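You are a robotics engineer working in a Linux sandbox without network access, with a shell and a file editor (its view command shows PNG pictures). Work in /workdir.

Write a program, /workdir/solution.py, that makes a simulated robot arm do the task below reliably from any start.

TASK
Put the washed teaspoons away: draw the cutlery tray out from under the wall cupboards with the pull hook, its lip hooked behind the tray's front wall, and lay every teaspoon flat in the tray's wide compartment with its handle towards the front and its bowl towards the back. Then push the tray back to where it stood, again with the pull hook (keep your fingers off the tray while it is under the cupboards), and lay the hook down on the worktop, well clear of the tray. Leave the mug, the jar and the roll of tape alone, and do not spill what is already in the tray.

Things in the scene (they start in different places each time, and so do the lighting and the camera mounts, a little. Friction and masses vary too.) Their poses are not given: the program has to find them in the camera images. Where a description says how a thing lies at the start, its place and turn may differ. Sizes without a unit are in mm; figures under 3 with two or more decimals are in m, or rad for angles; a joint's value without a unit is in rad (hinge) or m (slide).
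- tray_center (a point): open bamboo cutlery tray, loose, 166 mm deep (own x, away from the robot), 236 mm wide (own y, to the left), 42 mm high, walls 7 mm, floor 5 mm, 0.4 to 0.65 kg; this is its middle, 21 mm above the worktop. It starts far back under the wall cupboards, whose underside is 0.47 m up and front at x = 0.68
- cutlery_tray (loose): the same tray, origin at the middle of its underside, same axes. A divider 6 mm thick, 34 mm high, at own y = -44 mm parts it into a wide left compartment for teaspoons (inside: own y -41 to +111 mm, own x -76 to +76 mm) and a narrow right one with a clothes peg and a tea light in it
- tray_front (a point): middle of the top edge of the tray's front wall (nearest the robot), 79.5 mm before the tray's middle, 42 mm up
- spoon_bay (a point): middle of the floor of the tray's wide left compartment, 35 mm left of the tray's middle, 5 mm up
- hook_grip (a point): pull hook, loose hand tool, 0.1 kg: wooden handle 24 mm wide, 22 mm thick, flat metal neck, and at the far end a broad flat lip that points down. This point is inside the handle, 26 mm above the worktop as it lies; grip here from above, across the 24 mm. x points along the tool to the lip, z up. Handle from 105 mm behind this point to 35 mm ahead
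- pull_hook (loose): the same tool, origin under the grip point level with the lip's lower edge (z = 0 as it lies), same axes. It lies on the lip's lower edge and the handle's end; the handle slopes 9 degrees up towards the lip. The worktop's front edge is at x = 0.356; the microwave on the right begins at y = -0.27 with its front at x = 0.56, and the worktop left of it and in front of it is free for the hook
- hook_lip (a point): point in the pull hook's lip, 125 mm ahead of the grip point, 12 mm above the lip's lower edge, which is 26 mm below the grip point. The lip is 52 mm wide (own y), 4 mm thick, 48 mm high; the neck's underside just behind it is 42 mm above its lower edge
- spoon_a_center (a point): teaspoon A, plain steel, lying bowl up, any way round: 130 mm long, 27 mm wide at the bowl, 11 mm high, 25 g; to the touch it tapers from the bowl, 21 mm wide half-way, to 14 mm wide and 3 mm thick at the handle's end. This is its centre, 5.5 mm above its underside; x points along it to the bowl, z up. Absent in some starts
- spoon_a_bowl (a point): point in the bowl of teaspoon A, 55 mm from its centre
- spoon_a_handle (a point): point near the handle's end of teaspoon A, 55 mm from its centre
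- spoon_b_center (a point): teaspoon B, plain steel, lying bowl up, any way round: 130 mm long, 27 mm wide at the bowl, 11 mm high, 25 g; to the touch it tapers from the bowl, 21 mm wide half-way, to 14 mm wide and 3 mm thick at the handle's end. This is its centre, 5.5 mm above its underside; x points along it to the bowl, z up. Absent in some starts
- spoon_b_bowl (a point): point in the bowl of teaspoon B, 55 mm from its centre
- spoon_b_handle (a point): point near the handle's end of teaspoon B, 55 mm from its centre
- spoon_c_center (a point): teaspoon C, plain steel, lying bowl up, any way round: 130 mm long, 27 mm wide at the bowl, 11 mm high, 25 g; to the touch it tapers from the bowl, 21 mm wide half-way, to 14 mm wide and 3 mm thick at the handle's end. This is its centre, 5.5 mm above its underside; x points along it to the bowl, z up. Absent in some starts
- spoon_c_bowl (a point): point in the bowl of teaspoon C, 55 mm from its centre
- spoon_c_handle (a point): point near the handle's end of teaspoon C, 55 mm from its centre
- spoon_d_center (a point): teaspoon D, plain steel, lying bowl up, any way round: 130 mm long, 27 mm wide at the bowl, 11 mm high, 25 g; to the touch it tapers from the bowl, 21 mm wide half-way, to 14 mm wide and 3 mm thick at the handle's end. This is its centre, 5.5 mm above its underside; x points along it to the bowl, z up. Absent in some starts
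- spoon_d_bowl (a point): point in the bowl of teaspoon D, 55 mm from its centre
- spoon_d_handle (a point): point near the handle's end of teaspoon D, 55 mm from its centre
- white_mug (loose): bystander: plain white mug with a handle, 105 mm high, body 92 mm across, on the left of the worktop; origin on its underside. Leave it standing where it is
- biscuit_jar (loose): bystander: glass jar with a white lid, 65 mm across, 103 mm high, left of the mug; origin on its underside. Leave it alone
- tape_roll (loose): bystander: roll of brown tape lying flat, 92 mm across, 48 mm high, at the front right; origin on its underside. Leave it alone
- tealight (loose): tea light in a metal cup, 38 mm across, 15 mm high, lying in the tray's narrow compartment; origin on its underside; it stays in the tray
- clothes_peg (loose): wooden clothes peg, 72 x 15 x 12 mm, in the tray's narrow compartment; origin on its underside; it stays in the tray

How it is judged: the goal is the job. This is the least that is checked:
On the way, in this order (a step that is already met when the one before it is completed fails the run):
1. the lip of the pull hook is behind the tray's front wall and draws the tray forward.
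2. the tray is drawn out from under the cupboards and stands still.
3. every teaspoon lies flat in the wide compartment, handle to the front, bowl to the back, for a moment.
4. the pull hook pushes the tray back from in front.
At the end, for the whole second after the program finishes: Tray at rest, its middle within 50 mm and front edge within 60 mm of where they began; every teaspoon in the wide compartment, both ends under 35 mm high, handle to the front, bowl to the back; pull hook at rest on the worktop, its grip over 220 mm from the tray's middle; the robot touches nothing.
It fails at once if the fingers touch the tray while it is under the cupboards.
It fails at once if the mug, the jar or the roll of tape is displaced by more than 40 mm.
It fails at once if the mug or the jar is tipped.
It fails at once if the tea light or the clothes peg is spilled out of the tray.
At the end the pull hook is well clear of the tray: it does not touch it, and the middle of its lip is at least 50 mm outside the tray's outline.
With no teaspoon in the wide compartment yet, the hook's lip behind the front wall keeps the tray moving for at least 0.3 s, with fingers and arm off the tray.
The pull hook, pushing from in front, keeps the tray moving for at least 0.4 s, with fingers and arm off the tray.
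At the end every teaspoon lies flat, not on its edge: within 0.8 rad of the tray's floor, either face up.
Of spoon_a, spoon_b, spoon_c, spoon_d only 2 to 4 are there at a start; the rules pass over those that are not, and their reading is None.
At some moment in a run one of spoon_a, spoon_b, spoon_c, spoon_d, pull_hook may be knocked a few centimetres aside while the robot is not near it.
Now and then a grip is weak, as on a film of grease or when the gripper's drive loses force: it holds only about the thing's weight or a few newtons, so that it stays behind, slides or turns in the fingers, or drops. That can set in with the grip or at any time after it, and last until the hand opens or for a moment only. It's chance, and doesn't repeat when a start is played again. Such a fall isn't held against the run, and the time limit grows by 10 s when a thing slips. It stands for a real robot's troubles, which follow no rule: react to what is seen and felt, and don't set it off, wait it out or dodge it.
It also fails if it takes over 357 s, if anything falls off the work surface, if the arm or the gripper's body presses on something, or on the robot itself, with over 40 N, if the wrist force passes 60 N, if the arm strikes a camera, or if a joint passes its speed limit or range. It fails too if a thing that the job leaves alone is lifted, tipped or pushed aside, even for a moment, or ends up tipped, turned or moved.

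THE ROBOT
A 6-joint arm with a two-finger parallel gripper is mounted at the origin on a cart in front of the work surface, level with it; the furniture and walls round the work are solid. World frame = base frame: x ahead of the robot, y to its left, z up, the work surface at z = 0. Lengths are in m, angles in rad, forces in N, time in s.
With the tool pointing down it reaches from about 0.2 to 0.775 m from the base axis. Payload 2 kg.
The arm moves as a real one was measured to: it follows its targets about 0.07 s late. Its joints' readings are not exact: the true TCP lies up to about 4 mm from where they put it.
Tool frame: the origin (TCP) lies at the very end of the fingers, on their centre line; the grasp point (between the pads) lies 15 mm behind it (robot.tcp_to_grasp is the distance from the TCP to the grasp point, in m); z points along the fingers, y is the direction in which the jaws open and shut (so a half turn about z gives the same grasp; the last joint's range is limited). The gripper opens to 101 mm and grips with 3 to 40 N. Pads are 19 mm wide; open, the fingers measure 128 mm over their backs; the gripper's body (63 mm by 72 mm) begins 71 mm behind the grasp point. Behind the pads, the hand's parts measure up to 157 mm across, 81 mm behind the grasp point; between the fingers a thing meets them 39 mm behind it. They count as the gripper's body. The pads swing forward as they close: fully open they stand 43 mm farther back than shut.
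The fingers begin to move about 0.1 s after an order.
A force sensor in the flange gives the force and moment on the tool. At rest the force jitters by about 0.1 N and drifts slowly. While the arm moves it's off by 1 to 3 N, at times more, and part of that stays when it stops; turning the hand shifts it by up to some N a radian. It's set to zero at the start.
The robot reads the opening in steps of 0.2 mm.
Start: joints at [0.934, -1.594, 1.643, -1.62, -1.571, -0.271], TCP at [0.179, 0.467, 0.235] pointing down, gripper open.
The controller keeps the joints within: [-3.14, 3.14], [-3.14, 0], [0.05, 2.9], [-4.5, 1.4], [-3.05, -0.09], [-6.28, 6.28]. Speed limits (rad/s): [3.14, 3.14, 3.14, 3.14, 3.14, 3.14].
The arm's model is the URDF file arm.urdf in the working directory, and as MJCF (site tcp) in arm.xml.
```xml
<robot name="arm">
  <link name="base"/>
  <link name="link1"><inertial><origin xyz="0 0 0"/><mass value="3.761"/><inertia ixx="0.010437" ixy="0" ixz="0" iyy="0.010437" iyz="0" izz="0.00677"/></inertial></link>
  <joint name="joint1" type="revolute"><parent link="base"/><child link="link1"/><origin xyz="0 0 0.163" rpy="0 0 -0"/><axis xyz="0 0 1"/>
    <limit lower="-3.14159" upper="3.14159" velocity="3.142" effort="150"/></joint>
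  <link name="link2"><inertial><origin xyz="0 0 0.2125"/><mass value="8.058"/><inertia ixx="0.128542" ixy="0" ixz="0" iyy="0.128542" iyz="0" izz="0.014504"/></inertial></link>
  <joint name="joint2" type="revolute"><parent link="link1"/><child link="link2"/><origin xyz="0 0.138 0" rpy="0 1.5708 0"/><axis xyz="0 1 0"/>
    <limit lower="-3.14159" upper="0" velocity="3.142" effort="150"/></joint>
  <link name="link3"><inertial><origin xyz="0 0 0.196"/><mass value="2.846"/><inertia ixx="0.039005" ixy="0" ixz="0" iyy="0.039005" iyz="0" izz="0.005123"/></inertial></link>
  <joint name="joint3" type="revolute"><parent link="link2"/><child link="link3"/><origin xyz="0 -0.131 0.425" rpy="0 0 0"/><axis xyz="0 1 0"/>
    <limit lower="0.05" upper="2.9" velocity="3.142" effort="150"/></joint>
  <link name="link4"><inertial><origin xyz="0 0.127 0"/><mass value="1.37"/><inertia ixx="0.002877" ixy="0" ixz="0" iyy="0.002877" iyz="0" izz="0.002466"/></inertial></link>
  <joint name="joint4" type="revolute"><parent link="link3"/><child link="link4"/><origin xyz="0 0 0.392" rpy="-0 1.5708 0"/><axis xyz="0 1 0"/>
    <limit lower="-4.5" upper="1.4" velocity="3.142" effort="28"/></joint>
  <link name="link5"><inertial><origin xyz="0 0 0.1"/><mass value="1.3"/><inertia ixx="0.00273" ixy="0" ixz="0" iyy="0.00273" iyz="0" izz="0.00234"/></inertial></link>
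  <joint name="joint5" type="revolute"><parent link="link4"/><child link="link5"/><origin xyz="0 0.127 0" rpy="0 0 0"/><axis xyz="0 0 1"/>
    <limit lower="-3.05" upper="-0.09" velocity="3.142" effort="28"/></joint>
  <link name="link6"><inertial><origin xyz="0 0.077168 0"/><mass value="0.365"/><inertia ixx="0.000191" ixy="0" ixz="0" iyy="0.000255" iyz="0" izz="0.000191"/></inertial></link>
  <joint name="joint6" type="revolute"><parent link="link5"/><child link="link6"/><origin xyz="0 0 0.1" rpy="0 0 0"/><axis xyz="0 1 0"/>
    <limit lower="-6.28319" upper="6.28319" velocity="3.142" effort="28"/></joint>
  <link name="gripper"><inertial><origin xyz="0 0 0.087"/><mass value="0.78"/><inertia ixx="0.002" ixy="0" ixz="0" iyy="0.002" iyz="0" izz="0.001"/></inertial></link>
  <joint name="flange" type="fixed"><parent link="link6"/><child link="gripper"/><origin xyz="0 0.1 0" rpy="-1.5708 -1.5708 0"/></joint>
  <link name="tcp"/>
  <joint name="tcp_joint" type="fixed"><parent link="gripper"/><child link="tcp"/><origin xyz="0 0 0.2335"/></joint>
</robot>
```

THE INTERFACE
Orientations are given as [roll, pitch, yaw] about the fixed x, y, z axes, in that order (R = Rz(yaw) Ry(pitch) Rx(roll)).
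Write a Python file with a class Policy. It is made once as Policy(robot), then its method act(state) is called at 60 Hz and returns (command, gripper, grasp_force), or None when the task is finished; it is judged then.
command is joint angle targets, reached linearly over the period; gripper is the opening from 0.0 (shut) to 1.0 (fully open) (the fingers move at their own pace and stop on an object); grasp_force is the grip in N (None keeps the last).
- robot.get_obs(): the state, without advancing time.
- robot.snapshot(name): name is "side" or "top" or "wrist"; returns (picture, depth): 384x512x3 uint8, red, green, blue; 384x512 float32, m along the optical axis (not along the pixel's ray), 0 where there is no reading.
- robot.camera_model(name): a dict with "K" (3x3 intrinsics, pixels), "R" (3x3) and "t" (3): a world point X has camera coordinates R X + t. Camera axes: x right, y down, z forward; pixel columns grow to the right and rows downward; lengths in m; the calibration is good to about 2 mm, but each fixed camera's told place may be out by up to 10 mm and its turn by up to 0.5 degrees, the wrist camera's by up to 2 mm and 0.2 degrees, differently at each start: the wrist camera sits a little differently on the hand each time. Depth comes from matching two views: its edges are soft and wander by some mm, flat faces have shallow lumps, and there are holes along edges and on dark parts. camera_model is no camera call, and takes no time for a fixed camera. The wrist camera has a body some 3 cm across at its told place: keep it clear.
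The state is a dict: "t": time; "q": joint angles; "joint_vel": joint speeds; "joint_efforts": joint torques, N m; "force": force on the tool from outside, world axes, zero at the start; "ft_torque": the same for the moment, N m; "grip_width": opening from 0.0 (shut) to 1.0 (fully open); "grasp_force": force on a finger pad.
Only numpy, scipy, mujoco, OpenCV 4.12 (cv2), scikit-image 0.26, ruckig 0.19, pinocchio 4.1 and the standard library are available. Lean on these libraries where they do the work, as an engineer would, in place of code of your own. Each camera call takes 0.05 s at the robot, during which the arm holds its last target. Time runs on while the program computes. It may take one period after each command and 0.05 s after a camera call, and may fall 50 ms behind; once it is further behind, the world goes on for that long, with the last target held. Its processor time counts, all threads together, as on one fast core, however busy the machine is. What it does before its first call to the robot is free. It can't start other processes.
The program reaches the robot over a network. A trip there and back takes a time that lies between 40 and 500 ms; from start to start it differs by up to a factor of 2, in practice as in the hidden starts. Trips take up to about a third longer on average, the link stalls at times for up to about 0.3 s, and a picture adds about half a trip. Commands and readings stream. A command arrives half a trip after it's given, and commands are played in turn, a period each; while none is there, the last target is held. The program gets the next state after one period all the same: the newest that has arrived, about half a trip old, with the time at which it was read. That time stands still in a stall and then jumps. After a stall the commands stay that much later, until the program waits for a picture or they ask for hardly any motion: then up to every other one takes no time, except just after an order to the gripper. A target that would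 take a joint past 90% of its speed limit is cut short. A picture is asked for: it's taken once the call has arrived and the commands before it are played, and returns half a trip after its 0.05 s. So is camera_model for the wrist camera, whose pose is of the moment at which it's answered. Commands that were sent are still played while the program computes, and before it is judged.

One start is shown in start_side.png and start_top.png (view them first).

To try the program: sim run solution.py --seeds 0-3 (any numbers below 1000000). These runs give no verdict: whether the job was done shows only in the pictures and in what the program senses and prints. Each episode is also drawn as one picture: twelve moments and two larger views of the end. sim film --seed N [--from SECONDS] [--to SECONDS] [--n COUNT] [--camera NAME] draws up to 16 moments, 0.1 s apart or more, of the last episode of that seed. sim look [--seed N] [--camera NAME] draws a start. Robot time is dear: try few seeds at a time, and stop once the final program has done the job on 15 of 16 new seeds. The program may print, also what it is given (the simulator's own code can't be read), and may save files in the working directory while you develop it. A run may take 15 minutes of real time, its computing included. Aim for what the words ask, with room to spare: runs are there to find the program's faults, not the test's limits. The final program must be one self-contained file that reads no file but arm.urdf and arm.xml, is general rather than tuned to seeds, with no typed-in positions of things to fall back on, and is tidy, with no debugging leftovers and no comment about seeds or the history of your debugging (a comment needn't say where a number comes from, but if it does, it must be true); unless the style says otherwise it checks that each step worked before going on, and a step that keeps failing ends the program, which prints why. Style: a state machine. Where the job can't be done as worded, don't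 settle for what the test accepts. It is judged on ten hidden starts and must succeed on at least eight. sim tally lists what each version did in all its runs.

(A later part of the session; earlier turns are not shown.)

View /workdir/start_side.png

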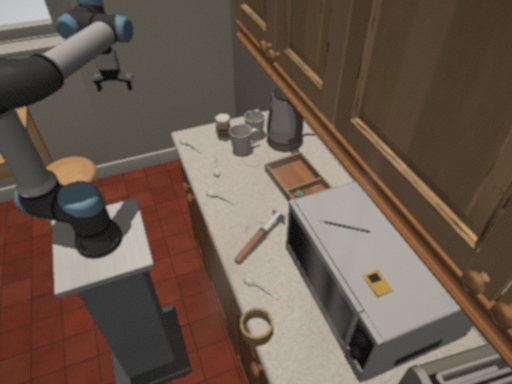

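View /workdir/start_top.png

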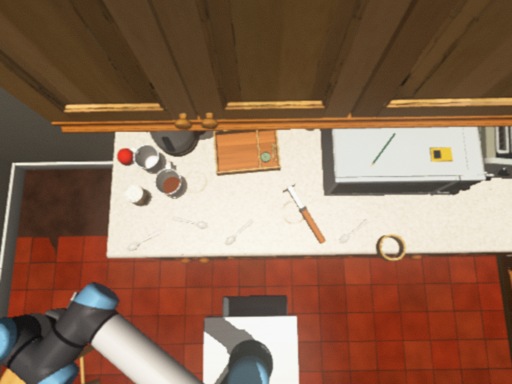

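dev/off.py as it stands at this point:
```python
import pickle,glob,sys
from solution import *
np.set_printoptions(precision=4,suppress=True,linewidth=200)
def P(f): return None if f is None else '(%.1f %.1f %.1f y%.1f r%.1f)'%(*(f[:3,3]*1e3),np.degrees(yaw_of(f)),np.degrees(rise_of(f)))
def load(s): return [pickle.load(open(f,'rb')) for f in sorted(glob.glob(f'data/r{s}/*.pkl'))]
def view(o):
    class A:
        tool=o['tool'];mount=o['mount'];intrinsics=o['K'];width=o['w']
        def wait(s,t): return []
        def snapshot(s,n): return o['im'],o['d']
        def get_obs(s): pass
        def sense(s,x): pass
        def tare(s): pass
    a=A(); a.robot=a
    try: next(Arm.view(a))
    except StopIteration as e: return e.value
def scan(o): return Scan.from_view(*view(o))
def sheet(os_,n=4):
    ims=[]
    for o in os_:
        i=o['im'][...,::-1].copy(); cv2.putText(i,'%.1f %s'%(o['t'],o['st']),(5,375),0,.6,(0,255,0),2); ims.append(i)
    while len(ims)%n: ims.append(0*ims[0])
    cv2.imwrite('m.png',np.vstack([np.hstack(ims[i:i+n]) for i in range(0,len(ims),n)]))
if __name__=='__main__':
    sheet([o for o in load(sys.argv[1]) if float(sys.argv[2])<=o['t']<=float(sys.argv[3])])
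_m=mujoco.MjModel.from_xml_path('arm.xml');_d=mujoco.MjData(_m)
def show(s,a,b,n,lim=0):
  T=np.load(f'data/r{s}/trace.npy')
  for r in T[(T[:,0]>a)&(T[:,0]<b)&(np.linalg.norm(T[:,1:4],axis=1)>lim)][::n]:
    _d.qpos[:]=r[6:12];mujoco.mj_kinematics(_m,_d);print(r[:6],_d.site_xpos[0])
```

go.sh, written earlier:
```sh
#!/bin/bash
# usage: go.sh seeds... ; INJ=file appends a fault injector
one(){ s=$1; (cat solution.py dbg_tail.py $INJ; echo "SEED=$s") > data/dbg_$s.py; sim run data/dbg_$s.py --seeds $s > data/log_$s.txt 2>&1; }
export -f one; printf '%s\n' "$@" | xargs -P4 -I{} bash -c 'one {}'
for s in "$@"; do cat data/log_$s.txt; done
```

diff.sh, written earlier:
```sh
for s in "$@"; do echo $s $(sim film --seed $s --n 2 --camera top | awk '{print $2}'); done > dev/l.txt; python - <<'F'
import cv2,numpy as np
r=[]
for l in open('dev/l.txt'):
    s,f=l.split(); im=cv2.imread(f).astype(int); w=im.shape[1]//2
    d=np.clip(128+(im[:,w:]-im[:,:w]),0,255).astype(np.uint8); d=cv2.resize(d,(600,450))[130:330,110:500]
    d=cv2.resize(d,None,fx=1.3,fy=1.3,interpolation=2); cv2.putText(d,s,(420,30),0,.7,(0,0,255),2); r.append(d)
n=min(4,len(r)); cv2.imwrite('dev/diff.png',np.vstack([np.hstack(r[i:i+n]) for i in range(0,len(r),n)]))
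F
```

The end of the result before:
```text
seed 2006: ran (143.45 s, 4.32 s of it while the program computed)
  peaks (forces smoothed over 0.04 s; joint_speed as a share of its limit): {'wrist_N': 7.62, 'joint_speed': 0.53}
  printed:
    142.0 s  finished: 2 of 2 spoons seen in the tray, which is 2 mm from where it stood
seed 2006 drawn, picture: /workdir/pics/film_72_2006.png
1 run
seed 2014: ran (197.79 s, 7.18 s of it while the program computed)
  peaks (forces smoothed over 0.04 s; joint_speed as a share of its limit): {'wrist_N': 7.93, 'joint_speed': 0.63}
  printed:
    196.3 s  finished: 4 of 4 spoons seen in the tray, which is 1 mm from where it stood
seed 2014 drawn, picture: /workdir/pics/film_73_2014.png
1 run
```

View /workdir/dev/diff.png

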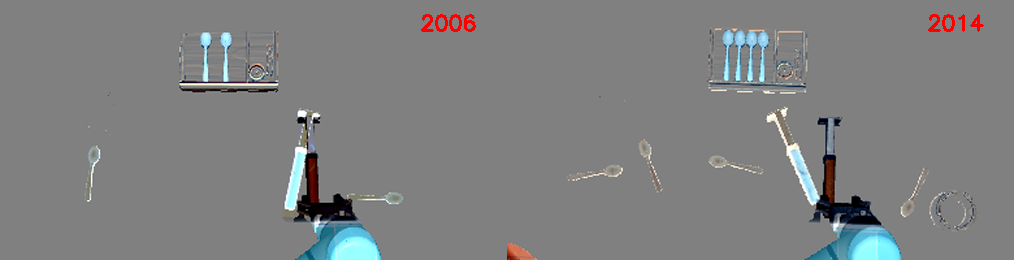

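```bash
cd /workdir; for r in 3000-3003 3004-3007 3008-3011 3012-3015; do sim run solution.py --seeds $r > dev/f_$r.txt 2>&1 & done; wait; cat dev/f_3*.txt | grep -v -E "drawn|printed|^4 run"; bash dev/diff.sh $(seq 3000 3015); sim tally | tail -1
```

View /workdir/dev/diff.png

```text
seed 3000: ran (190.36 s, 5.86 s of it while the program computed)
  peaks (forces smoothed over 0.04 s; joint_speed as a share of its limit): {'wrist_N': 7.83, 'joint_speed': 0.62}
    188.9 s  finished: 4 of 4 spoons seen in the tray, which is 1 mm from where it stood
seed 3001: ran (202.02 s, 7.14 s of it while the program computed)
  peaks (forces smoothed over 0.04 s; joint_speed as a share of its limit): {'wrist_N': 14.03, 'joint_speed': 0.62}
    200.6 s  finished: 4 of 4 spoons seen in the tray, which is 2 mm from where it stood
seed 3002: ran (157.44 s, 4.17 s of it while the program computed)
  peaks (forces smoothed over 0.04 s; joint_speed as a share of its limit): {'wrist_N': 6.14, 'joint_speed': 0.6}
     17.7 s  SURVEY failed: the hook is not to be seen lying upright
    156.0 s  finished: 2 of 2 spoons seen in the tray, which is 1 mm from where it stood
seed 3003: refused: the simulator gave no answer (it ran too long, or crashed on this scene)
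seed 3004: ran (190.48 s, 8.78 s of it while the program computed)
  peaks (forces smoothed over 0.04 s; joint_speed as a share of its limit): {'wrist_N': 7.9, 'joint_speed': 0.62}
     91.2 s  GRASP_SPOON failed: the spoon is not where it was expected
    115.6 s  GRASP_SPOON failed: the spoon is not where it was expected
    140.0 s  GRASP_SPOON failed: the spoon is not where it was expected
    164.5 s  GRASP_SPOON failed: the spoon is not where it was expected
    188.9 s  GRASP_SPOON failed: the spoon is not where it was expected
    188.9 s  giving up, as GRASP_SPOON keeps failing
seed 3005: ran (181.97 s, 5.56 s of it while the program computed)
  peaks (forces smoothed over 0.04 s; joint_speed as a share of its limit): {'wrist_N': 5.82, 'joint_speed': 0.63}
    180.6 s  finished: 3 of 3 spoons seen in the tray, which is 0 mm from where it stood
seed 3006: ran (165.02 s, 5.08 s of it while the program computed)
  peaks (forces smoothed over 0.04 s; joint_speed as a share of its limit): {'wrist_N': 9.32, 'joint_speed': 0.53}
    163.5 s  finished: 3 of 3 spoons seen in the tray, which is 0 mm from where it stood
seed 3007: ran (198.71 s, 6.42 s of it while the program computed)
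  peaks (forces smoothed over 0.04 s; joint_speed as a share of its limit): {'wrist_N': 6.95, 'joint_speed': 0.63}
    197.2 s  finished: 4 of 4 spoons seen in the tray, which is 0 mm from where it stood
seed 3008: ran (166.31 s, 5.83 s of it while the program computed)
  peaks (forces smoothed over 0.04 s; joint_speed as a share of its limit): {'wrist_N': 6.49, 'joint_speed': 0.62}
    164.9 s  finished: 3 of 3 spoons seen in the tray, which is 1 mm from where it stood
seed 3009: refused: the simulator gave no answer (it ran too long, or crashed on this scene)
seed 3010: ran (199.4 s, 6.08 s of it while the program computed)
  peaks (forces smoothed over 0.04 s; joint_speed as a share of its limit): {'wrist_N': 7.52, 'joint_speed': 0.6}
    197.9 s  finished: 4 of 4 spoons seen in the tray, which is 2 mm from where it stood
seed 3011: ran (159.14 s, 4.29 s of it while the program computed)
  peaks (forces smoothed over 0.04 s; joint_speed as a share of its limit): {'wrist_N': 8.52, 'joint_speed': 0.62}
    157.7 s  finished: 2 of 2 spoons seen in the tray, which is 1 mm from where it stood
seed 3012: ran (174.51 s, 5.19 s of it while the program computed)
  peaks (forces smoothed over 0.04 s; joint_speed as a share of its limit): {'wrist_N': 7.78, 'joint_speed': 0.62}
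    173.0 s  finished: 3 of 3 spoons seen in the tray, which is 1 mm from where it stood
seed 3013: refused: the simulator gave no answer (it ran too long, or crashed on this scene)
seed 3014: refused: the simulator gave no answer (it ran too long, or crashed on this scene)
seed 3015: ran (195.62 s, 5.87 s of it while the program computed)
  peaks (forces smoothed over 0.04 s; joint_speed as a share of its limit): {'wrist_N': 8.82, 'joint_speed': 0.63}
    194.1 s  finished: 4 of 4 spoons seen in the tray, which is 1 mm from where it stood
version 45, solution.py as it stands: 14 runs, on seeds 2006,2014,3000-3002,3004-3008,3010-3012,3015; peak wrist force 14 N, highest fall 5 mm, largest shift of a thing to be left alone 205 mm
refused: no episode to draw
refused: no episode to draw
refused: no episode to draw
refused: no episode to draw
Traceback (most recent call last):
  File "<stdin>", line 4, in <module>
ValueError: not enough values to unpack (expected 2, got 1)
```

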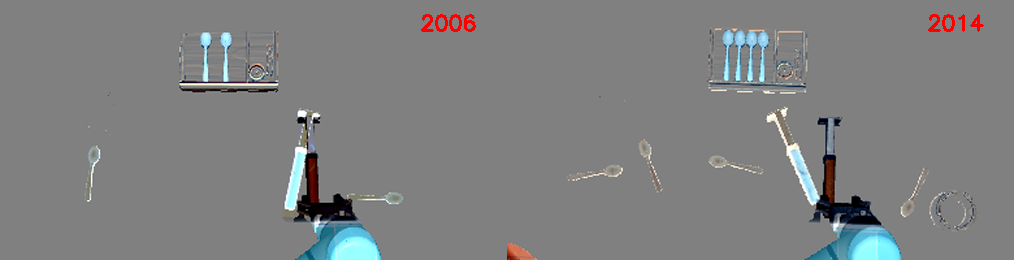

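```bash
cd /workdir; mkdir -p data; cp dev/{go.sh,dbg_tail.py,off.py,ed.py} .; time ./go.sh 3004 3003 3002 | cut -c1-260 | grep -E "seed|SURVEY|failed|finished|giving"; python - <<'E'
from off import *
a=load(3004); b=load(3002)
sheet([o for o in a if 86<o['t']<112][:8]+b[2:6])
E
```

View /workdir/m.png

```text
seed 3004: ran (189.0 s, 8.23 s of it while the program computed)
     17.9 s  SURVEY F4 tray (783.8 21.8 3.1 y0.8 r0.0) hook (505.2 -133.9 29.1 y16.6 r-0.2) spoons (449.9 -357.7 1.6 y-32.5 r0.0) (536.8 307.4 3.2 y112.3 r0.0) (488.9 -11.7 1.9 y-50.0 r0.0) 
     89.7 s  GRASP_SPOON failed: the spoon is not where it was expected
    109.9 s  SURVEY F4 tray (584.6 -17.1 1.6 y0.1 r0.0) hook (473.1 -199.2 28.2 y0.3 r-0.2) spoons (584.7 -28.7 6.3 y0.5 r-0.0) (450.4 -358.1 0.6 y-32.7 r0.0) (594.8 292.7 2.5 y106.7 r0.0) 
    114.2 s  GRASP_SPOON failed: the spoon is not where it was expected
    134.4 s  SURVEY F4 tray (584.6 -17.2 1.6 y0.1 r0.0) hook (473.0 -199.3 28.1 y0.4 r-0.1) spoons (584.7 -28.8 6.3 y0.5 r-0.0) (450.6 -358.2 1.7 y-32.6 r0.0) (594.7 292.9 2.5 y106.6 r0.0) 
    138.6 s  GRASP_SPOON failed: the spoon is not where it was expected
    158.8 s  SURVEY F4 tray (584.5 -17.2 1.6 y0.1 r0.0) hook (472.0 -199.3 28.0 y0.4 r-0.2) spoons (585.2 -28.7 6.4 y0.5 r-0.1) (450.4 -358.0 0.6 y-32.6 r0.0) (594.7 293.1 2.5 y106.8 r0.0) 
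    163.0 s  GRASP_SPOON failed: the spoon is not where it was expected
    183.2 s  SURVEY F5 tray (584.5 -17.1 1.7 y0.1 r0.0) hook (473.2 -199.3 28.2 y0.4 r-0.2) spoons (584.7 -28.7 6.4 y0.5 r0.0) (450.7 -358.1 0.7 y-32.7 r0.0) (594.8 293.0 2.5 y106.5 r0.0) 
    187.4 s  GRASP_SPOON failed: the spoon is not where it was expected
    187.4 s  giving up, as GRASP_SPOON keeps failing
seed 3004 drawn, picture: /workdir/pics/film_90_3004.png
seed 3003: ran (147.69 s, 2.76 s of it while the program computed)
     17.6 s  SURVEY F4 tray (748.9 -0.7 0.9 y2.0 r0.0) hook (496.2 -102.8 28.0 y-6.1 r-0.1) spoons (436.6 75.0 0.6 y-120.6 r0.0) (508.7 368.6 1.2 y98.7 r0.0) (503.5 247.3 0.9 y139.6 r0.0) 
     40.8 s  DRAW_TRAY failed: it slid 4 mm and turned -6 degrees in the fingers
     53.9 s  GRASP_HOOK failed: the hook is not where it was expected
     68.2 s  SURVEY failed: the hook is not to be seen lying upright
     86.6 s  SURVEY failed: the hook is not to be seen lying upright
    105.2 s  SURVEY failed: the hook is not to be seen lying upright
    123.5 s  SURVEY failed: the hook is not to be seen lying upright
    146.2 s  SURVEY failed: the hook is not to be seen lying upright
    146.2 s  giving up, as SURVEY keeps failing
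seed 3003 drawn, picture: /workdir/pics/film_92_3003.png
seed 3002: ran (157.77 s, 4.32 s of it while the program computed)
     17.7 s  SURVEY failed: the hook is not to be seen lying upright
     39.8 s  SURVEY F3 tray (757.0 24.7 2.4 y-1.7 r0.0) hook (506.7 -28.9 29.0 y7.0 r-0.2) spoons (432.4 -377.7 0.8 y-168.3 r0.0) (466.7 220.8 1.9 y37.8 r0.0) 
    127.8 s  SURVEY F6 tray (583.0 27.7 1.5 y0.1 r0.0) hook (472.9 -179.3 27.8 y0.7 r-0.3) spoons (583.6 85.7 6.5 y0.7 r0.0) (583.1 35.3 6.2 y1.0 r-0.1) 
    156.4 s  finished: 2 of 2 spoons seen in the tray, which is 1 mm from where it stood
seed 3002 drawn, picture: /workdir/pics/film_91_3002.png

real	3m33.015s
user	0m0.118s
sys	0m0.014s
```

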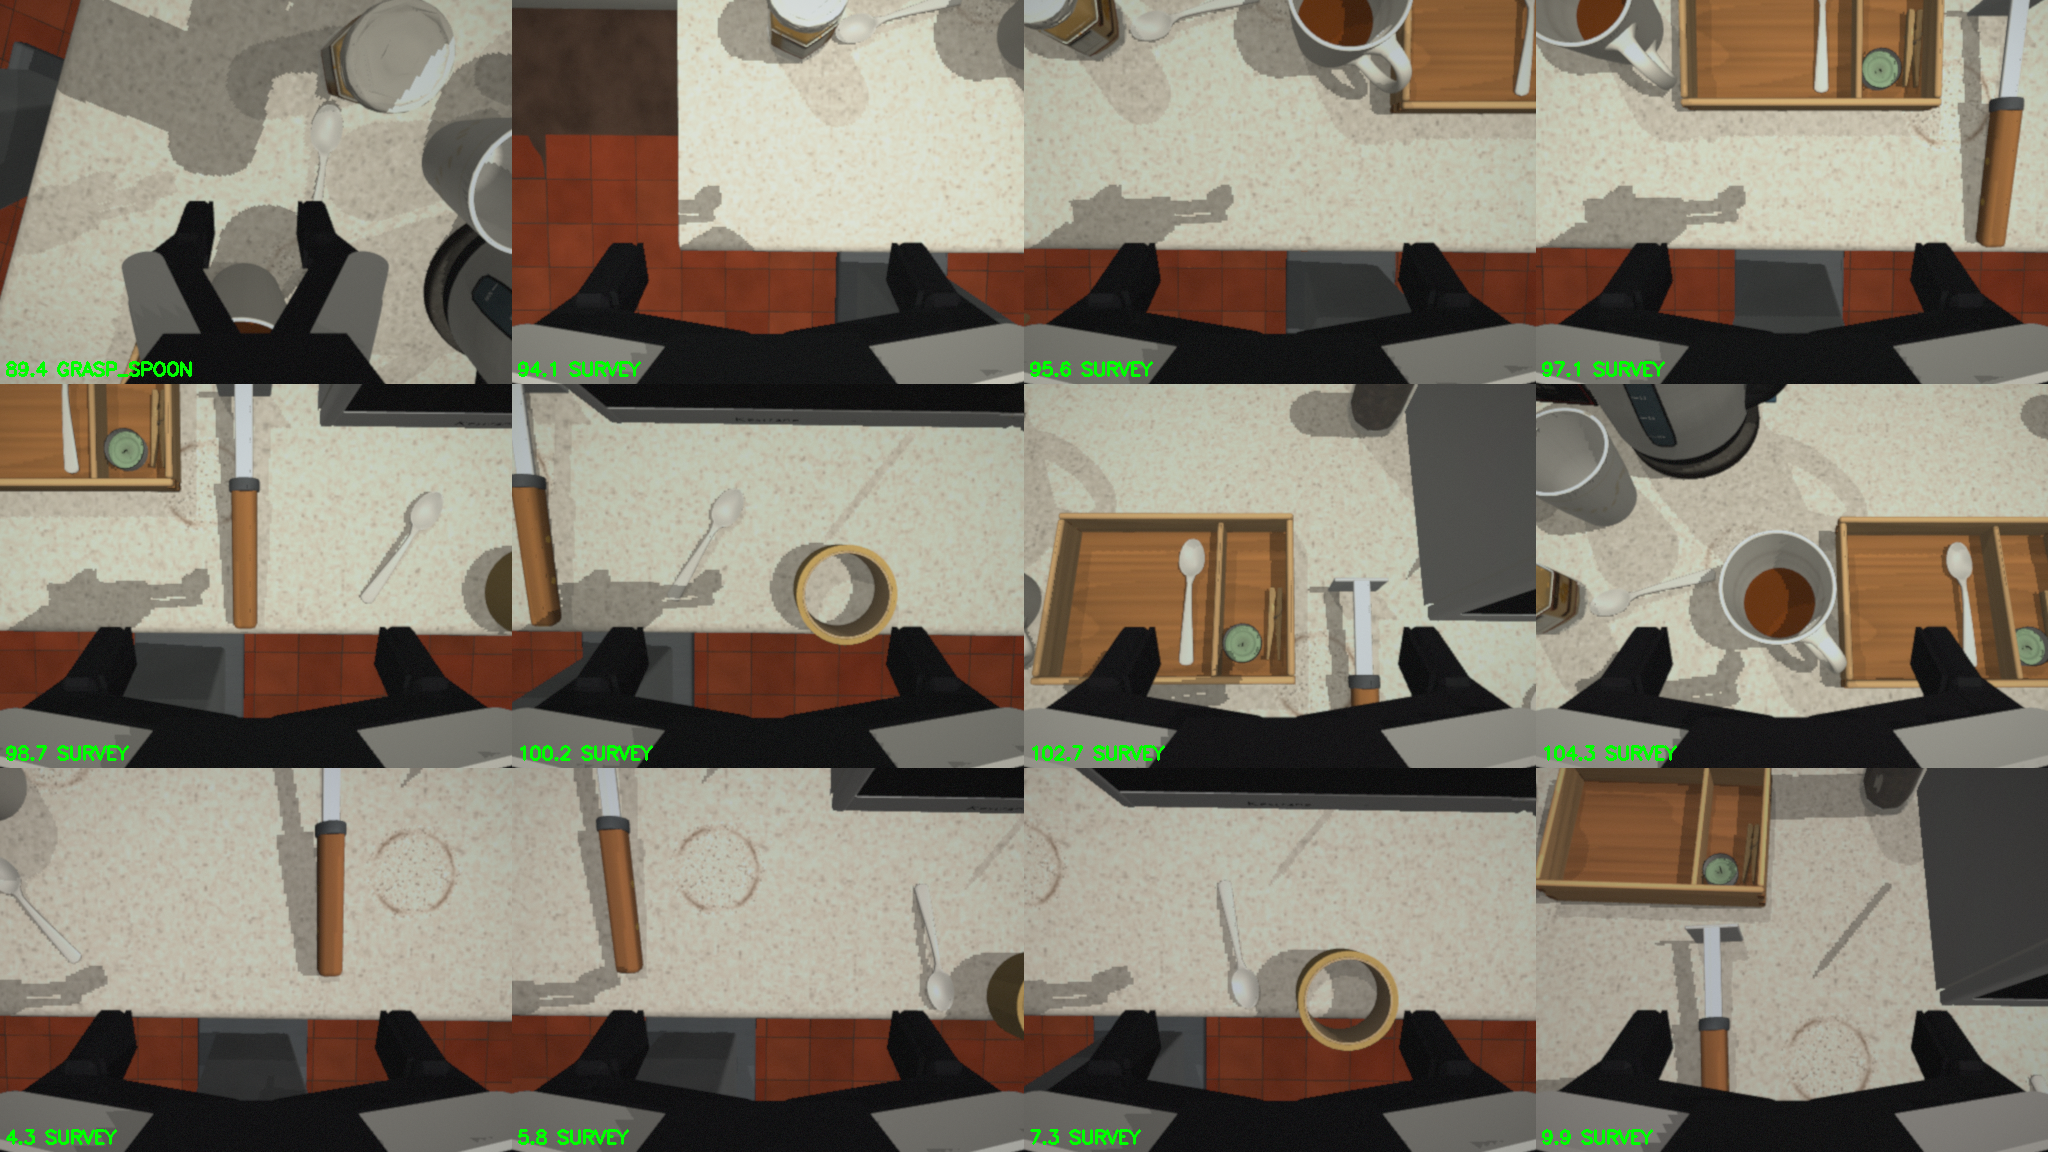

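```bash
cd /workdir; cut -c1-200 data/log_3003.txt | head -14; python - <<'E'
from off import *
a=load(3003)
L=[o for o in a if 40<o['t']<66]
for o in L: print(o['t'],o['st'],P(find_hook(scan(o),o['tray'])))
sheet(L[:12])
b=load(3002)
for o in b[:9]: print(P(find_hook(scan(o),b[9]['tray'])))
o=[o for o in load(3004) if o['st']=='STOW_SPOON'][0]; h=[o for o in load(3004) if o['st']=='GRASP_HOOK'][0]['tray']
print(room_at([blend(h,o['tray'],s,0) for s in np.linspace(0,1,9)],TRAY_SHAPE,o['fx'],.2))
E
```

View /workdir/m.png

```text
seed 3003: ran (147.69 s, 2.76 s of it while the program computed)
  peaks (forces smoothed over 0.04 s; joint_speed as a share of its limit): {'wrist_N': 5.79, 'joint_speed': 0.54}
  printed:
     17.6 s  SURVEY F4 tray (748.9 -0.7 0.9 y2.0 r0.0) hook (496.2 -102.8 28.0 y-6.1 r-0.1) spoons (436.6 75.0 0.6 y-120.6 r0.0) (508.7 368.6 1.2 y98.7 r0.0) (503.5 247.3 0.9 y139.6 r0.0) 
     30.2 s  FEEL_WORKTOP F6 0.0 
     33.1 s  INSPECT_LANE F3  
     36.9 s  GRASP_HOOK F3 w=23.7 f=16.1 (4.2 -0.0 -19.6 y-0.0 r12.0) 
     40.8 s  DRAW_TRAY failed: it slid 4 mm and turned -6 degrees in the fingers
     47.2 s  PARK_HOOK F3 (473.0 -190.2 28.0 y-0.2 r-0.2) [-0.5 1.0 r-0.1] [-0.5 -0.1 r0.0] [2.5 -2.7 r-6.5] [-3.5 -0.4 r-0.0]
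     50.3 s  INSPECT_TRAY F2 tray (767.3 -0.2 0.8 y2.1 r0.0) in:  n=3 
     52.2 s  INSPECT_LANE F4  
     53.9 s  GRASP_HOOK failed: the hook is not where it was expected
     54.1 s  LET_GO F0  
     68.2 s  SURVEY failed: the hook is not to be seen lying upright
40.5 DRAW_TRAY (561.5 -7.3 82.1 y1.9 r-6.5)
43.3917 PARK_HOOK (471.2 -190.0 85.6 y-0.2 r-0.1)
46.9583 PARK_HOOK (473.0 -190.2 28.0 y-0.2 r-0.2)
50.0667 INSPECT_TRAY None
51.9417 INSPECT_LANE None
53.5833 GRASP_HOOK None
56.025 SURVEY None
57.5083 SURVEY None
58.9833 SURVEY None
60.4583 SURVEY None
61.9417 SURVEY None
63.2 SURVEY None
64.95 SURVEY None
None
None
(509.6 -70.1 28.7 y1.8 r-0.2)
(511.3 -71.0 30.1 y1.9 r-0.0)
None
None
None
None
None
[0.0155 0.0201 0.0047 0.0021 0.0016 0.0006 0.0004 0.0013 0.0011]
```

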